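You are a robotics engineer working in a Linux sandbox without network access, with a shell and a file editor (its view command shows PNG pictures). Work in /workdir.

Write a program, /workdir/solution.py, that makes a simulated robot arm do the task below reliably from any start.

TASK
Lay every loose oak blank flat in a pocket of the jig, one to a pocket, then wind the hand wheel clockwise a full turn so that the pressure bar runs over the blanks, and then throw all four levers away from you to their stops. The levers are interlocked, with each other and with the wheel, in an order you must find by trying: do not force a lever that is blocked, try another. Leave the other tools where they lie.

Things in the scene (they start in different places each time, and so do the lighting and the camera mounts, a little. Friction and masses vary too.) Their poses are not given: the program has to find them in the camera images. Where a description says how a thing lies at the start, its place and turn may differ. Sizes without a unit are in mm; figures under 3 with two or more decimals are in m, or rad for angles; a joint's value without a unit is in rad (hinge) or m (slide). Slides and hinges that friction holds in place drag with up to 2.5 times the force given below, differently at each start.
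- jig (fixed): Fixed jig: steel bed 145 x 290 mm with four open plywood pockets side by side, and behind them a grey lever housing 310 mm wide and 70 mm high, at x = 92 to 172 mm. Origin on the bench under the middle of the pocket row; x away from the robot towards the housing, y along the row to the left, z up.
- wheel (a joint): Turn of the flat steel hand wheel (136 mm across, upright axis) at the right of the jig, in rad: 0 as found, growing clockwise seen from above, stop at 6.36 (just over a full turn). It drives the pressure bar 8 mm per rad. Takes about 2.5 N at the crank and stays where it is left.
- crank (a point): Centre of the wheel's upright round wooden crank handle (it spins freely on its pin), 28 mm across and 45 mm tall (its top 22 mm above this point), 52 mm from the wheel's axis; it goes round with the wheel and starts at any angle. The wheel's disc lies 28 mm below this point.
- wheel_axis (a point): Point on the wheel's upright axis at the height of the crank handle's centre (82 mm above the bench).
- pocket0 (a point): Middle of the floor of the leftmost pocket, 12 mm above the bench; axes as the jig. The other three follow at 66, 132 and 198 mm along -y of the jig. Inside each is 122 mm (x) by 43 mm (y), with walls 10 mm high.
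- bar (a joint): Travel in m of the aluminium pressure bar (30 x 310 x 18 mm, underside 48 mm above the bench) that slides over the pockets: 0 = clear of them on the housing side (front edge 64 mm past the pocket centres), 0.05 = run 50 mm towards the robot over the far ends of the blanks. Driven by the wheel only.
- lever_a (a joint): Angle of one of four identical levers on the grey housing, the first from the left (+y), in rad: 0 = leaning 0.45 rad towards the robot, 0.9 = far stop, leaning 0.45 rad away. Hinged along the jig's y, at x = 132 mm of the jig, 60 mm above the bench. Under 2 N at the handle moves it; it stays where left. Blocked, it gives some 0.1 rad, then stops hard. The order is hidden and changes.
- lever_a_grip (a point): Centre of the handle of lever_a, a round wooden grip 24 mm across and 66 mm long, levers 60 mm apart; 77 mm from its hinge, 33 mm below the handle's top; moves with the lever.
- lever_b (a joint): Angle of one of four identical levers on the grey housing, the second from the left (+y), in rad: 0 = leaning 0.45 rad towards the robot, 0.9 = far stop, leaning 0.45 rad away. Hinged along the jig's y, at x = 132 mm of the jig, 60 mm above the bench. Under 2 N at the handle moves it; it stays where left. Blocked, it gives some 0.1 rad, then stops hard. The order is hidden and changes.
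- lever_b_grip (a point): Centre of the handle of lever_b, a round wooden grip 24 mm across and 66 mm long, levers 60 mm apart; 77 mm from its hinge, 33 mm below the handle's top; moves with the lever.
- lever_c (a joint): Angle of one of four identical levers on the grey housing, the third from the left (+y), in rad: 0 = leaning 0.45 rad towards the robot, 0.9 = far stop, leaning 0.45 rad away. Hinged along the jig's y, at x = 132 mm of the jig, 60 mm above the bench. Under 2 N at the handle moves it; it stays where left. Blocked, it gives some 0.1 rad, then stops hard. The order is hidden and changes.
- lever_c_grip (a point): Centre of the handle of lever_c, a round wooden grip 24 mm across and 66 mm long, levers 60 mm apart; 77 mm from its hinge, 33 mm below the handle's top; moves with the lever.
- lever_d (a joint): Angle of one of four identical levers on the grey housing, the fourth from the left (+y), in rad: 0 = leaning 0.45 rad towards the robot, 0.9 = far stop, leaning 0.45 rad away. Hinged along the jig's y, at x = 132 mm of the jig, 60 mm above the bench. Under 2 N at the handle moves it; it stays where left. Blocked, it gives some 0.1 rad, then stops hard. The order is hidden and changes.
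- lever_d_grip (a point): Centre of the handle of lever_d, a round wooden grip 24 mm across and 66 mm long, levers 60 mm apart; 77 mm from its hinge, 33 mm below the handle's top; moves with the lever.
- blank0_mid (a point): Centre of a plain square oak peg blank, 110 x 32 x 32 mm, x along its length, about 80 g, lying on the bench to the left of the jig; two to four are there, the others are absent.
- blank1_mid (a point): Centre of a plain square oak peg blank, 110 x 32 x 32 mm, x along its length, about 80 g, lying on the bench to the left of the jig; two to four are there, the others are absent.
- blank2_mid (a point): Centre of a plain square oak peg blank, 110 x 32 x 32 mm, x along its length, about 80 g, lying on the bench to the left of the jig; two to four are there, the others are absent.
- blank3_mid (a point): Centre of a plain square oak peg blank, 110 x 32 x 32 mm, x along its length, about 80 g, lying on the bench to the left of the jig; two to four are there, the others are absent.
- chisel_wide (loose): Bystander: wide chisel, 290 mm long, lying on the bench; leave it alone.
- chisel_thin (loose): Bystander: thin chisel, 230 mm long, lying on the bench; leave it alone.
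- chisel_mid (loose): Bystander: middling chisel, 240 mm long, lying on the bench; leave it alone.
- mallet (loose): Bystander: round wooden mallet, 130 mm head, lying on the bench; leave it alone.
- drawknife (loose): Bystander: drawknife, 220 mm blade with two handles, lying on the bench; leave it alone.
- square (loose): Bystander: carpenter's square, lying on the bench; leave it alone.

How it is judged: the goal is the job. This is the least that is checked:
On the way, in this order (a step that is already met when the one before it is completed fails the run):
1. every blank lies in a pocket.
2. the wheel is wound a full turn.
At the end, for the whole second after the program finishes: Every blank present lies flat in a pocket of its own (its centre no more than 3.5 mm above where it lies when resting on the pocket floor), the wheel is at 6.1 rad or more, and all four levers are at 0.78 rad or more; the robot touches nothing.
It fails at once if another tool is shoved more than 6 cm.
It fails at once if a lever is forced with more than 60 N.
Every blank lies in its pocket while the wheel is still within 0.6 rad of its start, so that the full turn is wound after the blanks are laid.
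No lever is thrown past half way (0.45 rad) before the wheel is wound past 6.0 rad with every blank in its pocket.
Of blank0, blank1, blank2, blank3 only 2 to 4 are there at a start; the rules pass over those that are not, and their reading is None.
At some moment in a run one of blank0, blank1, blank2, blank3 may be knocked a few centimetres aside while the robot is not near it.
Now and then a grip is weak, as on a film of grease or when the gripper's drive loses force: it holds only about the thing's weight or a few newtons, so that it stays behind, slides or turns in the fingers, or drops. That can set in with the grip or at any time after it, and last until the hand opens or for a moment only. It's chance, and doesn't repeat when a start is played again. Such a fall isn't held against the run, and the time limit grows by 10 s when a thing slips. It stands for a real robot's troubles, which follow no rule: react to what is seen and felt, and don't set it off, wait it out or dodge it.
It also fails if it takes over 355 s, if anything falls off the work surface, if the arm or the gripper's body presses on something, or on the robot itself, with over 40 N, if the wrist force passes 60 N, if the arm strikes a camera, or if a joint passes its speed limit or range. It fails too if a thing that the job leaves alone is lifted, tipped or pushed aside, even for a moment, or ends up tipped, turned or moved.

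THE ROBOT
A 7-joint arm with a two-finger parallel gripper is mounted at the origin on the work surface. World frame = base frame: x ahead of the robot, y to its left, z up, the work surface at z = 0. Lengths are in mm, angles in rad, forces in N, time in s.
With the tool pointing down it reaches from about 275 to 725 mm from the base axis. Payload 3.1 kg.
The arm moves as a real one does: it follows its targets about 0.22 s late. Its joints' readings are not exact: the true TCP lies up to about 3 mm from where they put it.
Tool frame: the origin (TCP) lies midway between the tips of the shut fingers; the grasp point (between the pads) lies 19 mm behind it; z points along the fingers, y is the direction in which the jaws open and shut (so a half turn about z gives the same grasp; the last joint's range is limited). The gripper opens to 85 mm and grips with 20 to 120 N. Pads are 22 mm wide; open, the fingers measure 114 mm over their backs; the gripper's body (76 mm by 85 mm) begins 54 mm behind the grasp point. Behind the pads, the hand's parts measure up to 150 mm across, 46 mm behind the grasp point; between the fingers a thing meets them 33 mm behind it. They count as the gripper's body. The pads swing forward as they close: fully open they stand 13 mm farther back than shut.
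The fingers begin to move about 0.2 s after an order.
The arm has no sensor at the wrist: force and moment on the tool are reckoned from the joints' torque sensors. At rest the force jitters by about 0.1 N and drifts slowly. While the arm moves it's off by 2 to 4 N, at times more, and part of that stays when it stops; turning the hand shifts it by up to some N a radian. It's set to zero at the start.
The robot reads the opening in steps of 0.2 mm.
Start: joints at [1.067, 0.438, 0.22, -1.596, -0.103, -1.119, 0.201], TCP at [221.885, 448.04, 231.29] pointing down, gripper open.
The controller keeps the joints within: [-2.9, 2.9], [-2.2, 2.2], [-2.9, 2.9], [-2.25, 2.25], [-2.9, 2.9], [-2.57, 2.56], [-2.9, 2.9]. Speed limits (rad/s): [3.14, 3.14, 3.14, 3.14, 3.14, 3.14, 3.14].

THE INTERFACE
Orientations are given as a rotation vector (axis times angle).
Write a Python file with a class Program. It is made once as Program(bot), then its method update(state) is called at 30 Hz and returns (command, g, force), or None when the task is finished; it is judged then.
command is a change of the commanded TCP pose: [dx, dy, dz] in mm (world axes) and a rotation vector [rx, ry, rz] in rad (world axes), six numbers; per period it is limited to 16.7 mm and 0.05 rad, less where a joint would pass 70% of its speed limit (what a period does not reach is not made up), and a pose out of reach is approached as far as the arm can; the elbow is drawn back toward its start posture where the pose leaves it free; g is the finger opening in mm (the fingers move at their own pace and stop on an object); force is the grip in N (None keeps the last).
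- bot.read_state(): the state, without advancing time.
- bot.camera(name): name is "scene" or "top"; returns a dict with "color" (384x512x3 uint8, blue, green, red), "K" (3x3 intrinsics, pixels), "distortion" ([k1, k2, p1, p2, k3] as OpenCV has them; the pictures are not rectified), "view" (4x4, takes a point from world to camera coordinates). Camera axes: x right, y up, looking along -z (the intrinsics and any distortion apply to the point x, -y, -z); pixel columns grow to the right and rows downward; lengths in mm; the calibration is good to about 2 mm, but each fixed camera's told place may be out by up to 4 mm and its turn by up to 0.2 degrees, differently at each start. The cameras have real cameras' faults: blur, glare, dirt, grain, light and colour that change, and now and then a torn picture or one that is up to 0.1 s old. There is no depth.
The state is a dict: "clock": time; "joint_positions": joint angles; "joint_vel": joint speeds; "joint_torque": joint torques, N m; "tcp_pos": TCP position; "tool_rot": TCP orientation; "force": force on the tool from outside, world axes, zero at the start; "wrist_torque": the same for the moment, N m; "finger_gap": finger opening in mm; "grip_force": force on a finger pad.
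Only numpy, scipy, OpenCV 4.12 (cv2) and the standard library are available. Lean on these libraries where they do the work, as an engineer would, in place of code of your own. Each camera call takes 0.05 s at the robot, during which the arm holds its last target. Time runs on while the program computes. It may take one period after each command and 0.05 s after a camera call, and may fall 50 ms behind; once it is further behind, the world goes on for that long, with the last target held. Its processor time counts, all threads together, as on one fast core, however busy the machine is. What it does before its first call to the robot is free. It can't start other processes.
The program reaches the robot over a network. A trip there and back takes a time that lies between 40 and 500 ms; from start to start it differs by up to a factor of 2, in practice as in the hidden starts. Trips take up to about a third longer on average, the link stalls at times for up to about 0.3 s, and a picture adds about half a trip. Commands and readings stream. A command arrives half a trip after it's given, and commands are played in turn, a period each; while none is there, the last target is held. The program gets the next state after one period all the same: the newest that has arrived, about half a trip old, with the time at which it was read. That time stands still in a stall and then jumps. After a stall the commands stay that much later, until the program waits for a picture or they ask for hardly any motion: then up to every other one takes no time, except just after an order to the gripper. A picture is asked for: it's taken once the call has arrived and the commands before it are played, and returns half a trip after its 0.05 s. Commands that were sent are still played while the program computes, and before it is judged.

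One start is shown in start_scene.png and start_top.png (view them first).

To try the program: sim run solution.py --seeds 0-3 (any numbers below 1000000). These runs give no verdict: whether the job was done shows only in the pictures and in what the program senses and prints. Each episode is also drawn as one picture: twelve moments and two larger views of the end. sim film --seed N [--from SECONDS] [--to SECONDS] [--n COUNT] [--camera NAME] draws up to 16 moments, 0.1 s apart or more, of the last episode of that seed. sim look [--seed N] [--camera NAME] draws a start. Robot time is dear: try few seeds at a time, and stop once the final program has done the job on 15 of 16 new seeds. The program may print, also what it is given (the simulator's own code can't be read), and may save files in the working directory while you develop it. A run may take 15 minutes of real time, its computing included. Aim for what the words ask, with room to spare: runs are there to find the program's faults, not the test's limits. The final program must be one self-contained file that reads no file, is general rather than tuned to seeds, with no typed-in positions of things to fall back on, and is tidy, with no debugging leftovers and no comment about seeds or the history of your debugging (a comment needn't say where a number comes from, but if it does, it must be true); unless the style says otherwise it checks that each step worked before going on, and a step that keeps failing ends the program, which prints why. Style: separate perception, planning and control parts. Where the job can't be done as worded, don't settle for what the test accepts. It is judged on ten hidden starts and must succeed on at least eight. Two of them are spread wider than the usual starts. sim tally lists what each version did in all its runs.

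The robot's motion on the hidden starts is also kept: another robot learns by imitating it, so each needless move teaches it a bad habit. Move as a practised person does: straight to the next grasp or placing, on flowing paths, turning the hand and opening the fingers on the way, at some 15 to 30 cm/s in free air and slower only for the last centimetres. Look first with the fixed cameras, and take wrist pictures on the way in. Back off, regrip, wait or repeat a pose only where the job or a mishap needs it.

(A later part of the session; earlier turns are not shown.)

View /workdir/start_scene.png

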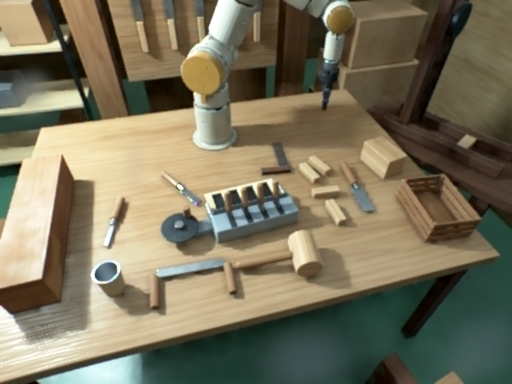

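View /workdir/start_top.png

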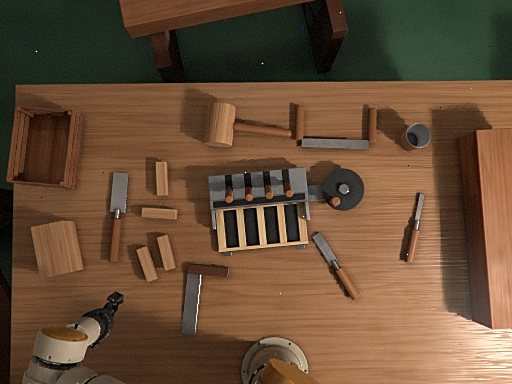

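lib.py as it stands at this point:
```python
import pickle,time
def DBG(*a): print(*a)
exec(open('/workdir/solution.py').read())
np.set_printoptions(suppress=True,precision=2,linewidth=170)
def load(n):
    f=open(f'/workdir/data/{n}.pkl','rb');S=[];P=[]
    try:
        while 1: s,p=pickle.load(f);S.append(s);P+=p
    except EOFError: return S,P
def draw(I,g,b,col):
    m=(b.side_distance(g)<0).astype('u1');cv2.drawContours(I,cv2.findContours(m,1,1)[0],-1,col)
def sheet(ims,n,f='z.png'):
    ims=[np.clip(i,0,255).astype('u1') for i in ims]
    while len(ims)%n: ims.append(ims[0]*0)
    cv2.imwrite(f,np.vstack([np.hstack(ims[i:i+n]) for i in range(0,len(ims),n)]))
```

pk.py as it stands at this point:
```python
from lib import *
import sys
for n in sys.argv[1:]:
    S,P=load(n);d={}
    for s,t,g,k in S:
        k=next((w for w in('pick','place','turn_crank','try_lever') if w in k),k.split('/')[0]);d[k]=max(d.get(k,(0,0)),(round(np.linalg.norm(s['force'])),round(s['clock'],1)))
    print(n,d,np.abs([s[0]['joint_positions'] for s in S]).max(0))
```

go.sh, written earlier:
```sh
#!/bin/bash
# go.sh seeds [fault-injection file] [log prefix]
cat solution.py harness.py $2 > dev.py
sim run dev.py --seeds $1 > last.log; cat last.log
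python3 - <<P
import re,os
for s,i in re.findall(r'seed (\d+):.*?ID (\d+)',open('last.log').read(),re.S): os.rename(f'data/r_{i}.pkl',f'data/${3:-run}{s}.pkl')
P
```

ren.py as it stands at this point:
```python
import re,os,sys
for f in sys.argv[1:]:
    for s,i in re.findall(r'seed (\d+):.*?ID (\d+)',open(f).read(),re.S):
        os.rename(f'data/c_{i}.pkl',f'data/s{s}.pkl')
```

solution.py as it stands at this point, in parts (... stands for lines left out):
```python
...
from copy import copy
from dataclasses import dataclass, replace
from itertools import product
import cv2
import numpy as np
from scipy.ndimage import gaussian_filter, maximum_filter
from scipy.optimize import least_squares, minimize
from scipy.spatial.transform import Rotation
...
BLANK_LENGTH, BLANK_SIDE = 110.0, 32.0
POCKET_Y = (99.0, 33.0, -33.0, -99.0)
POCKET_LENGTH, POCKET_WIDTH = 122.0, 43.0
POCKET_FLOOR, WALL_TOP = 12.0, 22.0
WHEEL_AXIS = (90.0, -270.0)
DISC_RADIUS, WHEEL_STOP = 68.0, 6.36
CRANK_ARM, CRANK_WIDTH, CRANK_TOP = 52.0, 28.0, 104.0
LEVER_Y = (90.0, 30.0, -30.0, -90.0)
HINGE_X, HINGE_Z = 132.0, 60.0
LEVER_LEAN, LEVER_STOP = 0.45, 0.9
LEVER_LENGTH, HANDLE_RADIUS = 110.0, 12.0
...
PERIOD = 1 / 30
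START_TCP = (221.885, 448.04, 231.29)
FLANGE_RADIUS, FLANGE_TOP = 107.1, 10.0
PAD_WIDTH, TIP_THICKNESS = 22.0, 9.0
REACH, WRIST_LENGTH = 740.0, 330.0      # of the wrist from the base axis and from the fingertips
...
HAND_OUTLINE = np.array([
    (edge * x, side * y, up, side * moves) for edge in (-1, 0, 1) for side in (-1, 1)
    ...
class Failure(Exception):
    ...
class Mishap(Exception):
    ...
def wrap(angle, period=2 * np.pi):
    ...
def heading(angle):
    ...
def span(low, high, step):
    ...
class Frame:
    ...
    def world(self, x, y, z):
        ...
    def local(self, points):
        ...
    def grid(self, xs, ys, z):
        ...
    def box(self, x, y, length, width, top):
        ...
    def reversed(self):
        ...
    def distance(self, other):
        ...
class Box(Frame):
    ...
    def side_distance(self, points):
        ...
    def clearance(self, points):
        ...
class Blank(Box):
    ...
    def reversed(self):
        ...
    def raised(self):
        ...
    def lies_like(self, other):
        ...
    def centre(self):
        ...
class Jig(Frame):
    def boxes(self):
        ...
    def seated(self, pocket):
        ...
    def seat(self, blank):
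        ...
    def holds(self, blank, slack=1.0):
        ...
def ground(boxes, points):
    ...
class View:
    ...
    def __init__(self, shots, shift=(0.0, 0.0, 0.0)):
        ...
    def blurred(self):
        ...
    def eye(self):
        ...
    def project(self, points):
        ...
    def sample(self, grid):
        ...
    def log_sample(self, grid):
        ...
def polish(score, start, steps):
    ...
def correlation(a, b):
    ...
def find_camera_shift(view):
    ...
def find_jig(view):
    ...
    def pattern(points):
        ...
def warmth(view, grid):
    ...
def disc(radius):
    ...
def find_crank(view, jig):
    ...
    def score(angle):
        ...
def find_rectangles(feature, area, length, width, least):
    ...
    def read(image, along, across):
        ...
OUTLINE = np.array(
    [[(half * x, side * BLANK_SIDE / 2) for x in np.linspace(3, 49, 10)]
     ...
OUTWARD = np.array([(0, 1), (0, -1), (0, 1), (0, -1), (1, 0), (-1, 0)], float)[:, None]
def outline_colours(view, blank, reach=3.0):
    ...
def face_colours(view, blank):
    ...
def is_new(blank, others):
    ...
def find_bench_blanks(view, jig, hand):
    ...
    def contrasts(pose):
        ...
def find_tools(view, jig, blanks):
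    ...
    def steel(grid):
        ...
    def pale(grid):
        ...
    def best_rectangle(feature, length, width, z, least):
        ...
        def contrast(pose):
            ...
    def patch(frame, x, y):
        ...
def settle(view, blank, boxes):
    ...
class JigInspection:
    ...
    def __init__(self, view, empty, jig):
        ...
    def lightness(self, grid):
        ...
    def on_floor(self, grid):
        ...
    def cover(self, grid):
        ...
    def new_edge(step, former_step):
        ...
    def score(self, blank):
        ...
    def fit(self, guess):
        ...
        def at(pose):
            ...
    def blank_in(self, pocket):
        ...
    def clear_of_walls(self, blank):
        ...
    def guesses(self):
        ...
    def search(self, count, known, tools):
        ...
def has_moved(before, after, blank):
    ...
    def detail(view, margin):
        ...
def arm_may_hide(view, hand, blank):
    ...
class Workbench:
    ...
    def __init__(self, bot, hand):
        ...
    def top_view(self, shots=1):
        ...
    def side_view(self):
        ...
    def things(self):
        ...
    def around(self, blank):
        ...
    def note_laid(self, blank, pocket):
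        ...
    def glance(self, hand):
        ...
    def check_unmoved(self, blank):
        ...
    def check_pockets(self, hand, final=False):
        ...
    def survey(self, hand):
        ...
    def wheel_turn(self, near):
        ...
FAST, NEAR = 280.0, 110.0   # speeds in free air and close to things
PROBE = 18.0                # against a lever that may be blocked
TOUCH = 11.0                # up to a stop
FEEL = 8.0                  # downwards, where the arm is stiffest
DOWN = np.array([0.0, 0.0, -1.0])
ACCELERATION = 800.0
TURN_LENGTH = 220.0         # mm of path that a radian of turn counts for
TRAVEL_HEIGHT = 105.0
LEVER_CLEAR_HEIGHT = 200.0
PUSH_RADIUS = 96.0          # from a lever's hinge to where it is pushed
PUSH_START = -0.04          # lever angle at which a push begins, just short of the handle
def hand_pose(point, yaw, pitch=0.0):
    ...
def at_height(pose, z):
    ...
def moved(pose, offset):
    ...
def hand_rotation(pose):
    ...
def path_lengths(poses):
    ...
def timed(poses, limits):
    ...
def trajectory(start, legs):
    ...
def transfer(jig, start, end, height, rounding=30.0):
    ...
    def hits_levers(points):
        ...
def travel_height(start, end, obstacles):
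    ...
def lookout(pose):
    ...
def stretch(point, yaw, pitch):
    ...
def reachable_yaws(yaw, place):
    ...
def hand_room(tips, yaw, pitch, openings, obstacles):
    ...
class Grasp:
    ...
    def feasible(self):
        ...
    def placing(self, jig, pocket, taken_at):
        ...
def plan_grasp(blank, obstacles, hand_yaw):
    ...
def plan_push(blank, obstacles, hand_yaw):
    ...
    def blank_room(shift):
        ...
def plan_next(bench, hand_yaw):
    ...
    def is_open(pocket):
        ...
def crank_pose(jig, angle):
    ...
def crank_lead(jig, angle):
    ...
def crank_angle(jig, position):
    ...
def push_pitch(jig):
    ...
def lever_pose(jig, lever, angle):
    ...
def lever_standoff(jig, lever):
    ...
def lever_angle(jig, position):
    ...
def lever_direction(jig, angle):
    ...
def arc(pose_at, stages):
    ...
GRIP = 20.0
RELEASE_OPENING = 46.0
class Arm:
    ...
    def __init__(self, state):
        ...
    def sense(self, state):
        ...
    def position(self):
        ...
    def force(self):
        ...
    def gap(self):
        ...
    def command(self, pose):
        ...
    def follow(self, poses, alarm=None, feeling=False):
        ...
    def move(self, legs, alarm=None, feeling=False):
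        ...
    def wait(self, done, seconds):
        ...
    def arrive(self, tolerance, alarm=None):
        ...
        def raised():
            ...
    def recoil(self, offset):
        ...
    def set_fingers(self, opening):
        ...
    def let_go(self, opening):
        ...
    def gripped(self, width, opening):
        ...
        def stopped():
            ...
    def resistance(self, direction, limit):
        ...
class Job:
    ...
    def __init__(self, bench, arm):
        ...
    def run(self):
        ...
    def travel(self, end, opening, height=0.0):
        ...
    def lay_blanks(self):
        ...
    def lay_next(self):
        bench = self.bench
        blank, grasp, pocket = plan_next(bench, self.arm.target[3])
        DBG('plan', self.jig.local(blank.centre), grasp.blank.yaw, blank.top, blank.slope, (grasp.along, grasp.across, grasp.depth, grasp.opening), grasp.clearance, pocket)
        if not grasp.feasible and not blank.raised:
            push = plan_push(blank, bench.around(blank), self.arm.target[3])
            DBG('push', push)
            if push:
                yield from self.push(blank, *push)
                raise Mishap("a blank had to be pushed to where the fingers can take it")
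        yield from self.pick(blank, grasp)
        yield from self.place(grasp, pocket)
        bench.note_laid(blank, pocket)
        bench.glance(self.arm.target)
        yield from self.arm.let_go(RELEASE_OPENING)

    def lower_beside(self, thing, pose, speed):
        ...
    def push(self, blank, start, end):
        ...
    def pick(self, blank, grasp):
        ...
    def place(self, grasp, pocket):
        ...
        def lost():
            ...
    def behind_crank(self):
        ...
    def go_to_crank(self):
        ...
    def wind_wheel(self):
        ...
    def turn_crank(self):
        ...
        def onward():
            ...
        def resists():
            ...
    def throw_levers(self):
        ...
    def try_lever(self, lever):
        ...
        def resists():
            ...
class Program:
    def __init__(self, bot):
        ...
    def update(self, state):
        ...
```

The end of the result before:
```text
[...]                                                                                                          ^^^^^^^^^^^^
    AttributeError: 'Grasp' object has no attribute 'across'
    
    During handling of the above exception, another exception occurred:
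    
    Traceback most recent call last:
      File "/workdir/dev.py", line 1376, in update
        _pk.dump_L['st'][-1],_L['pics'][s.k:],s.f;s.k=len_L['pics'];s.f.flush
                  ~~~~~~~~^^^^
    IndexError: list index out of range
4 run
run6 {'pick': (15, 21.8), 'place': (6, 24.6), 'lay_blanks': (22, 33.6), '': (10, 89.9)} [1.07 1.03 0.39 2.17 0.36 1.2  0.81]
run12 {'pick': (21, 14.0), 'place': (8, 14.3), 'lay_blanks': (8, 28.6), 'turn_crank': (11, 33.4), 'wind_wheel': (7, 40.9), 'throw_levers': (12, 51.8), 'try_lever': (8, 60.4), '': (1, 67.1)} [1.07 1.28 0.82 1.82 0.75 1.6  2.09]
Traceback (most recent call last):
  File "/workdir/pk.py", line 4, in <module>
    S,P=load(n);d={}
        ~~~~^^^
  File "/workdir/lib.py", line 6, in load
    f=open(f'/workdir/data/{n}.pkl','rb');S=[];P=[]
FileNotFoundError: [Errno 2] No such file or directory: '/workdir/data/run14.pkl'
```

```bash
cd /workdir; sed -i 's/grasp.across, /grasp.pose[4], /' solution.py; wc -l solution.py; grep -E '^\s*(def|class) ' solution.py | sort | uniq -d
cat > t8.py <<'E'
from lib import *
rng=np.random.default_rng(0);n=k=0
for s in range(30):
    d=pickle.load(open(f'data/s{s}.pkl','rb'));v=View(d['top']);v.shift=find_camera_shift(v);j=find_jig(v)
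    B=find_bench_blanks(v,j,np.array(START_TCP));T=find_tools(v,j,B)
    for b in B:
        O=j.boxes()+T+[o for o in B if o is not b]
        if not plan_grasp(b,O,0).feasible: print('start infeasible',s)
        for r in range(4):
            w=heading(rng.uniform(0,6.3));c=b
            for t in span(2,rng.uniform(30,80),2):
                e=replace(b,x=b.x+w[0]*t,y=b.y+w[1]*t)
                if min(o.side_distance(e.grid(span(-55,55,5),span(-16,16,16),0.)).min() for o in O)<0:break
                c=e
            n+=1;g=plan_grasp(c,O,0)
            if not g.feasible:
                k+=1;t=time.time();p=plan_push(c,O,0)
                print(s,np.array(j.local(c.centre)).round(),round(np.hypot(c.x,c.y)),round(g.clearance,1),p and np.array(Frame(yaw=c.yaw).local(p[1]-p[0])).round(),round(time.time()-t,1))
print(n,k)
E
python3 t8.py;./go.sh 6,12,14,22 | grep -v -e printed -e ID | sed 's/[()]//g'; python3 pk.py run{6,12,14,22}
```

```text
1347 solution.py
        def resists():
    def reversed(self):
4 [167. 174.] 607 2.7 [29.  3.] 0.5
4 [128. 174.] 568 -14.0 [68.  8.] 0.6
4 [138. 393.] 641 0.8 [-59.  -6.] 0.4
6 [ 30. 585.] 629 -7.0 [-59.  -6.] 0.2
6 [ 58. 590.] 653 -7.0 [-88. -10.] 0.2
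13 [168. 184.] 712 -4.0 [-59.  -6.] 1.0
13 [141. 181.] 685 -7.6 [-88. -10.] 0.6
14 [ 51. 268.] 572 -8.3 [59. -6.] 0.5
14 [ 38. 262.] 558 -7.8 [88. 10.] 0.4
21 [226. 291.] 752 1.7 [49.  5.] 0.5
24 [139. 183.] 594 -5.4 [-69.  -0.] 0.8
27 [-154.  381.] 621 -1.5 [-59.  -6.] 0.2
340 12
seed 6: ran 86.18 s, 0.9 s of it while the program computed
  peaks forces smoothed over 0.04 s; joint_speed as a share of its limit: {'wrist_N': 32.97, 'joint_speed': 0.42}
    0.0 plan 53.46, 332.06 1.02 32.0 0.0 0.0, 0.0, 18.0, 56.0 12.0 2
    10.2 plan 117.40, 432.03 1.05 32.0 0.0 0.0, 0.0, 18.0, 56.0 12.0 1
    19.9 glance 1 1 1
    A blank has moved by 5 mm.
    20.7 plan 60.56, 557.02 0.31 32.0 0.0 0.0, 0.0, 18.0, 56.0 8.73 0
    23.5 moved? 0.12 0.69
    23.5 moved? 0.16 0.68
    Looking again: the blank is no longer where it was.
    26.0 plan 70.60, 595.28 0.30 32.00 5.55e-16 0.0, 5.55e-16, 13.0, 56.0 -6.99 0
    26.0 push [array[522.48, 513.09,  21.  ,   1.88,   0.  ], array[432.31, 472.38,  21.  ,   1.88,   0.  ]]
    Looking again: a blank had to be pushed to where the fingers can take it.
    38.0 plan -16.16, 567.82 0.29 32.00 5.55e-16 -30.0, 5.55e-16, 18.0, 56.0 10.00 0
    55.9 crank end 6.30 11.69
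    62.8 lever 0 0.91 5.93 True
    65.8 lever 1 0.05 11.22 True
    70.6 lever 2 0.90 5.24 True
    73.8 lever 1 0.06 11.00 True
    78.7 lever 3 0.91 4.81 True
    83.9 lever 1 0.91 3.55 True
    Done: 3 blanks laid, wheel wound 6.36 rad, four levers thrown.
seed 12: ran 60.5 s, 0.43 s of it while the program computed
  peaks forces smoothed over 0.04 s; joint_speed as a share of its limit: {'wrist_N': 21.03, 'joint_speed': 0.4}
    0.0 plan 80.71, 261.73 -0.98 32.0 0.0 0.0, 0.0, 18.0, 56.0 12.0 2
    9.9 plan -150.39, 305.76 0.91 32.0 0.0 0.0, 0.0, 18.0, 56.0 12.0 1
    18.4 glance 1 1 1
    A blank has moved by 74 mm.
    18.9 plan 97.49, 375.42 1.89 32.0 0.0 -30.0, 0.25, 18.0, 56.0 8.0 0
    36.0 crank end 6.44 3.73
    43.3 lever 0 0.93 6.71 True
    48.3 lever 1 0.93 5.75 True
    53.3 lever 2 0.93 5.35 True
    58.4 lever 3 0.93 5.00 True
    Done: 3 blanks laid, wheel wound 6.36 rad, four levers thrown.
seed 14: ran 62.19 s, 0.37 s of it while the program computed
  peaks forces smoothed over 0.04 s; joint_speed as a share of its limit: {'wrist_N': 25.03, 'joint_speed': 0.49}
    0.0 plan 13.65, 252.10 1.60 32.0 0.0 -6.0, 0.0, 18.0, 48.0 8.0 1
    9.7 plan 75.19, 281.72 -1.44 32.0 0.0 0.0, 0.0, 18.0, 56.0 12.0 0
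    26.6 crank end 6.40 11.14
    31.7 lever 0 0.09 11.31 True
    34.3 lever 1 0.06 11.22 True
    37.0 lever 2 0.08 11.08 True
    41.8 lever 3 0.92 5.30 True
    44.8 lever 2 0.07 11.55 True
    49.6 lever 1 0.92 5.89 True
    54.7 lever 0 0.93 6.61 True
    60.0 lever 2 0.92 4.75 True
    Done: 2 blanks laid, wheel wound 6.36 rad, four levers thrown.
seed 22: ran 63.2 s, 0.37 s of it while the program computed
  peaks forces smoothed over 0.04 s; joint_speed as a share of its limit: {'wrist_N': 26.51, 'joint_speed': 0.36}
    0.0 plan 233.41, 320.72 1.45 32.0 0.0 0.0, 0.0, 18.0, 56.0 12.0 1
    10.6 plan 136.99, 495.51 0.39 32.0 0.0 0.0, 0.0, 18.0, 56.0 8.90 0
    28.4 crank end 6.40 11.09
    33.4 lever 0 0.06 11.74 True
    35.9 lever 1 0.06 11.57 True
    40.5 lever 2 0.91 5.17 True
    43.4 lever 1 0.06 11.57 True
    48.1 lever 0 0.91 3.07 True
    51.0 lever 1 0.06 11.62 True
    55.8 lever 3 0.91 6.32 True
    61.0 lever 1 0.91 5.69 True
    Done: 2 blanks laid, wheel wound 6.36 rad, four levers thrown.
seed 6 drawn, picture: /workdir/pics/film_60_6.png
seed 12 drawn, picture: /workdir/pics/film_60_12.png
seed 14 drawn, picture: /workdir/pics/film_60_14.png
seed 22 drawn, picture: /workdir/pics/film_60_22.png
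4 run
run6 {'pick': (23, 42.7), 'place': (18, 42.9), 'lay_blanks': (7, 36.3), 'turn_crank': (18, 56.0), 'wind_wheel': (23, 56.1), 'throw_levers': (34, 84.1), 'try_lever': (21, 84.0), '': (4, 84.7)} [1.07 1.19 0.73 2.16 0.65 1.39 0.81]
run12 {'pick': (5, 2.4), 'place': (8, 14.3), 'lay_blanks': (6, 30.2), 'turn_crank': (12, 32.0), 'wind_wheel': (12, 36.3), 'throw_levers': (24, 43.5), 'try_lever': (18, 43.3), '': (2, 59.1)} [1.07 1.18 0.86 1.83 0.52 1.29 1.68]
run14 {'pick': (8, 13.6), 'place': (5, 15.9), 'lay_blanks': (5, 19.6), 'turn_crank': (13, 26.7), 'wind_wheel': (14, 26.8), 'throw_levers': (27, 60.2), 'try_lever': (20, 31.8), '': (2, 60.8)} [1.07 1.   0.33 1.99 0.27 1.2  2.22]
run22 {'pick': (5, 5.0), 'place': (10, 15.3), 'lay_blanks': (5, 22.4), 'turn_crank': (16, 28.4), 'wind_wheel': (16, 28.7), 'throw_levers': (29, 61.2), 'try_lever': (20, 48.1), '': (2, 61.8)} [1.07 1.16 0.5  2.02 0.48 1.32 0.75]
```

```bash
cd /workdir; cat > f_drop.py <<'E'

_P2=Program
class Program(_P2):
    n=0;left=0;at=None;rng=None
    def update(s,st):
        c=super().update(st)
        if c is None: return c
        if s.rng is None: s.jig=s.steps.gi_frame.f_locals['self'].jig;s.rng=np.random.default_rng(int(s.jig.x))
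        if 'place' in _L['st'][-1][3]:
            if s.at is None:
                s.n+=1;s.at=s.rng.uniform(40,190) if s.n in(1,3,5) else -999
            if s.jig.local(s.arm.target)[1]<s.at: s.at=-999;s.left=4;DBG('DROP')
        else: s.at=None
        if s.left: s.left-=1;return c[0],36.,c[2]
        return c
E
./go.sh 2,8,11,16 f_drop.py dr | grep -v -e printed -e ID -e 'lever [0-3]' | sed 's/[()]//g'; python3 pk.py dr{2,8,11,16}
```

View /workdir/pics/film_60_6.png

```text
seed 2: ran 103.88 s, 2.38 s of it while the program computed
  peaks forces smoothed over 0.04 s; joint_speed as a share of its limit: {'wrist_N': 27.16, 'joint_speed': 0.38}
    0.0 plan -101.50, 324.47 1.22 32.0 0.0 0.0, 0.0, 18.0, 56.0 12.0 3
    5.7 DROP
    Looking again: the blank slipped from the fingers.
    8.2 on jig 0, array[-55.73,  -0.9 ] 0.50 1.20
    8.2 plan -55.69, 98.02 0.43 54.00 5.55e-16 0.0, 5.55e-16, 18.0, 56.0 12.0 3
    21.8 plan 91.84, 377.40 0.20 32.00 5.55e-16 0.0, 5.55e-16, 18.0, 56.0 12.0 2
    27.9 DROP
    Looking again: the blank slipped from the fingers.
    30.5 pocket 0 [-1.48 -3.48] -0.00 1.24
    30.5 on jig 0, array[-1.67, -3.58] -0.00 1.25
    30.5 plan -1.50, 95.38 -0.07 44.00 5.55e-16 0.0, 5.55e-16, 13.0, 56.0 8.14 2
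    43.4 plan 186.82, 301.47 1.32 32.00 5.55e-16 6.0, 5.55e-16, 18.0, 56.0 8.69 1
    49.4 DROP
    Looking again: the blank slipped from the fingers.
    51.7 plan 4.97, 212.08 0.32 32.00 5.55e-16 6.0, 5.55e-16, 18.0, 56.0 8.78 1
    55.4 pocket 2 [-2.87  3.12] -0.00 1.50
    60.3 plan -154.23, 427.85 0.14 32.00 5.55e-16 0.0, 5.55e-16, 18.0, 56.0 9.43 0
    63.9 pocket 2 [-2.98  3.11] -0.00 1.49
    72.0 pocket 2 [-1.86  3.15] -0.00 1.00
    77.2 crank end 6.38 11.16
    Done: 4 blanks laid, wheel wound 6.36 rad, four levers thrown.
seed 8: ran 106.07 s, 2.69 s of it while the program computed
  peaks forces smoothed over 0.04 s; joint_speed as a share of its limit: {'wrist_N': 29.87, 'joint_speed': 0.69}
    0.0 plan -5.74, 336.81 -0.39 32.0 0.0 0.0, 0.0, 18.0, 56.0 12.0 2
    6.4 DROP
    Looking again: the blank slipped from the fingers.
    8.9 on jig 0, array[ 0.01, -2.29] -0.01 1.50
    8.9 plan -0.03, 96.67 0.04 44.00 5.55e-16 0.0, 5.55e-16, 13.0, 56.0 8.0 2
    21.7 glance 2 1 1
    A blank has moved by 74 mm.
    22.3 plan 132.52, 333.75 1.53 32.00 5.55e-16 0.0, 5.55e-16, 18.0, 56.0 12.0 1
    28.0 DROP
    Looking again: the blank slipped from the fingers.
    30.5 pocket 0 [-6.88 22.39] 0.40 0.96
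    30.5 on jig 0, array[-7.27, 24.11] 0.50 0.88
    30.5 plan -7.19, 124.40 0.55 68.70 0.44 0.0, 0.44, 18.0, 56.0 10.91 1
    35.5 RESYNC [-12.8   11.22   2.28]
    42.8 touched 20.66
    43.5 plan 242.37, 381.59 1.20 32.00 5.55e-16 0.0, 0.25, 18.0, 56.0 12.0 0
    47.2 pocket 1 [-5.9  -0.11] -0.01 1.60
    55.6 pocket 1 [-4.73  1.15] -0.04 0.52
    55.6 pocket 1 [-3.89  0.18] -0.02 0.60
    Looking again: a blank is not seen in its pocket.
    59.3 pocket 1 [-5.87 -0.16] -0.01 1.58
    63.5 pocket 1 [-4.81  1.23] -0.05 0.90
    63.5 pocket 2 [ 1.25 -1.41] 0.07 0.95
    68.7 crank end 6.34 11.49
    Done: 3 blanks laid, wheel wound 6.36 rad, four levers thrown.
seed 11: ran 112.49 s, 2.52 s of it while the program computed
  peaks forces smoothed over 0.04 s; joint_speed as a share of its limit: {'wrist_N': 29.28, 'joint_speed': 0.45}
    0.0 plan 170.69, 262.86 -0.85 32.0 0.0 0.0, 0.0, 18.0, 56.0 12.0 3
    7.0 DROP
    Looking again: the blank slipped from the fingers.
    9.8 pocket 0 [ 5.3  -7.37] -0.32 1.04
    9.8 on jig 0, array[ 4.57, -9.68] -0.26 1.01
    9.8 plan 4.62, 89.40 -0.19 53.35 -0.15 0.0, 0.15, 18.0, 56.0 11.39 3
    22.9 touched 4.27
    23.6 plan -19.32, 387.36 0.78 32.00 5.55e-16 0.0, 5.55e-16, 18.0, 56.0 12.0 2
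    29.9 DROP
    Looking again: the blank slipped from the fingers.
    32.7 on jig 1, array[ -7.18, -22.37] 0.18 0.76
    32.7 plan -6.81, 11.00 0.25 54.00 5.55e-16 0.0, 5.55e-16, 18.0, 56.0 12.0 2
    46.5 plan 186.08, 367.91 -0.82 32.00 5.55e-16 0.0, -5.55e-16, 18.0, 56.0 12.0 1
    52.6 DROP
    Looking again: the blank slipped from the fingers.
    55.0 plan 0.67, 201.15 -0.05 32.00 5.55e-16 -18.0, -5.55e-16, 18.0, 56.0 11.29 1
    64.0 plan 154.63, 513.33 -0.71 32.00 5.55e-16 0.0, 0.24, 18.0, 56.0 8.0 0
    76.6 pocket 2 [0.6  0.17] -0.02 0.87
    82.2 crank end 6.38 11.26
    Done: 4 blanks laid, wheel wound 6.36 rad, four levers thrown.
seed 16: ran 72.01 s, 0.69 s of it while the program computed
  peaks forces smoothed over 0.04 s; joint_speed as a share of its limit: {'wrist_N': 36.72, 'joint_speed': 0.45}
    0.0 plan 28.07, 356.30 -0.37 32.0 0.0 0.0, 0.0, 18.0, 56.0 12.0 2
    6.5 DROP
    Looking again: the blank slipped from the fingers.
    9.2 pocket 1 [1.16 3.1 ] 0.00 1.43
    9.2 plan 47.02, 472.14 0.00 32.00 5.55e-16 0.0, 5.55e-16, 18.0, 56.0 12.0 2
    13.3 pocket 1 [1.03 2.87] 0.00 1.45
    19.4 plan -171.29, 385.53 -1.15 32.00 5.55e-16 -6.0, -5.55e-16, 18.0, 56.0 10.75 0
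    23.1 pocket 1 [1.11 2.95] 0.00 1.43
    31.1 pocket 1 [1.07 3.03] 0.00 1.39
    36.3 crank end 6.31 11.08
    Done: 3 blanks laid, wheel wound 6.37 rad, four levers thrown.
seed 2 drawn, picture: /workdir/pics/film_64_2.png
seed 8 drawn, picture: /workdir/pics/film_64_8.png
seed 11 drawn, picture: /workdir/pics/film_64_11.png
seed 16 drawn, picture: /workdir/pics/film_64_16.png
4 run
dr2 {'pick': (7, 61.1), 'place': (11, 4.5), 'lay_blanks': (6, 29.2), 'turn_crank': (11, 75.6), 'wind_wheel': (10, 77.4), 'throw_levers': (30, 101.9), 'try_lever': (22, 87.1), '': (2, 102.5)} [1.07 1.14 0.68 2.18 0.58 1.43 1.01]
dr8 {'pick': (18, 5.1), 'place': (16, 5.2), 'lay_blanks': (10, 7.1), 'turn_crank': (15, 68.8), 'wind_wheel': (16, 69.0), 'throw_levers': (35, 104.0), 'try_lever': (23, 103.8), '': (7, 104.6)} [1.07 1.09 0.52 2.24 0.79 1.48 1.2 ]
dr11 {'pick': (18, 51.0), 'place': (23, 51.3), 'lay_blanks': (6, 23.0), 'turn_crank': (11, 82.2), 'wind_wheel': (12, 82.4), 'throw_levers': (33, 105.0), 'try_lever': (23, 94.6), '': (4, 111.0)} [1.07 1.25 0.44 2.22 0.53 1.34 1.79]
dr16 {'pick': (24, 23.6), 'place': (41, 23.9), 'lay_blanks': (7, 30.6), 'turn_crank': (13, 34.9), 'wind_wheel': (12, 36.5), 'throw_levers': (35, 49.4), 'try_lever': (25, 52.2), '': (4, 70.6)} [1.07 1.13 0.51 2.18 0.44 1.38 2.09]
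```

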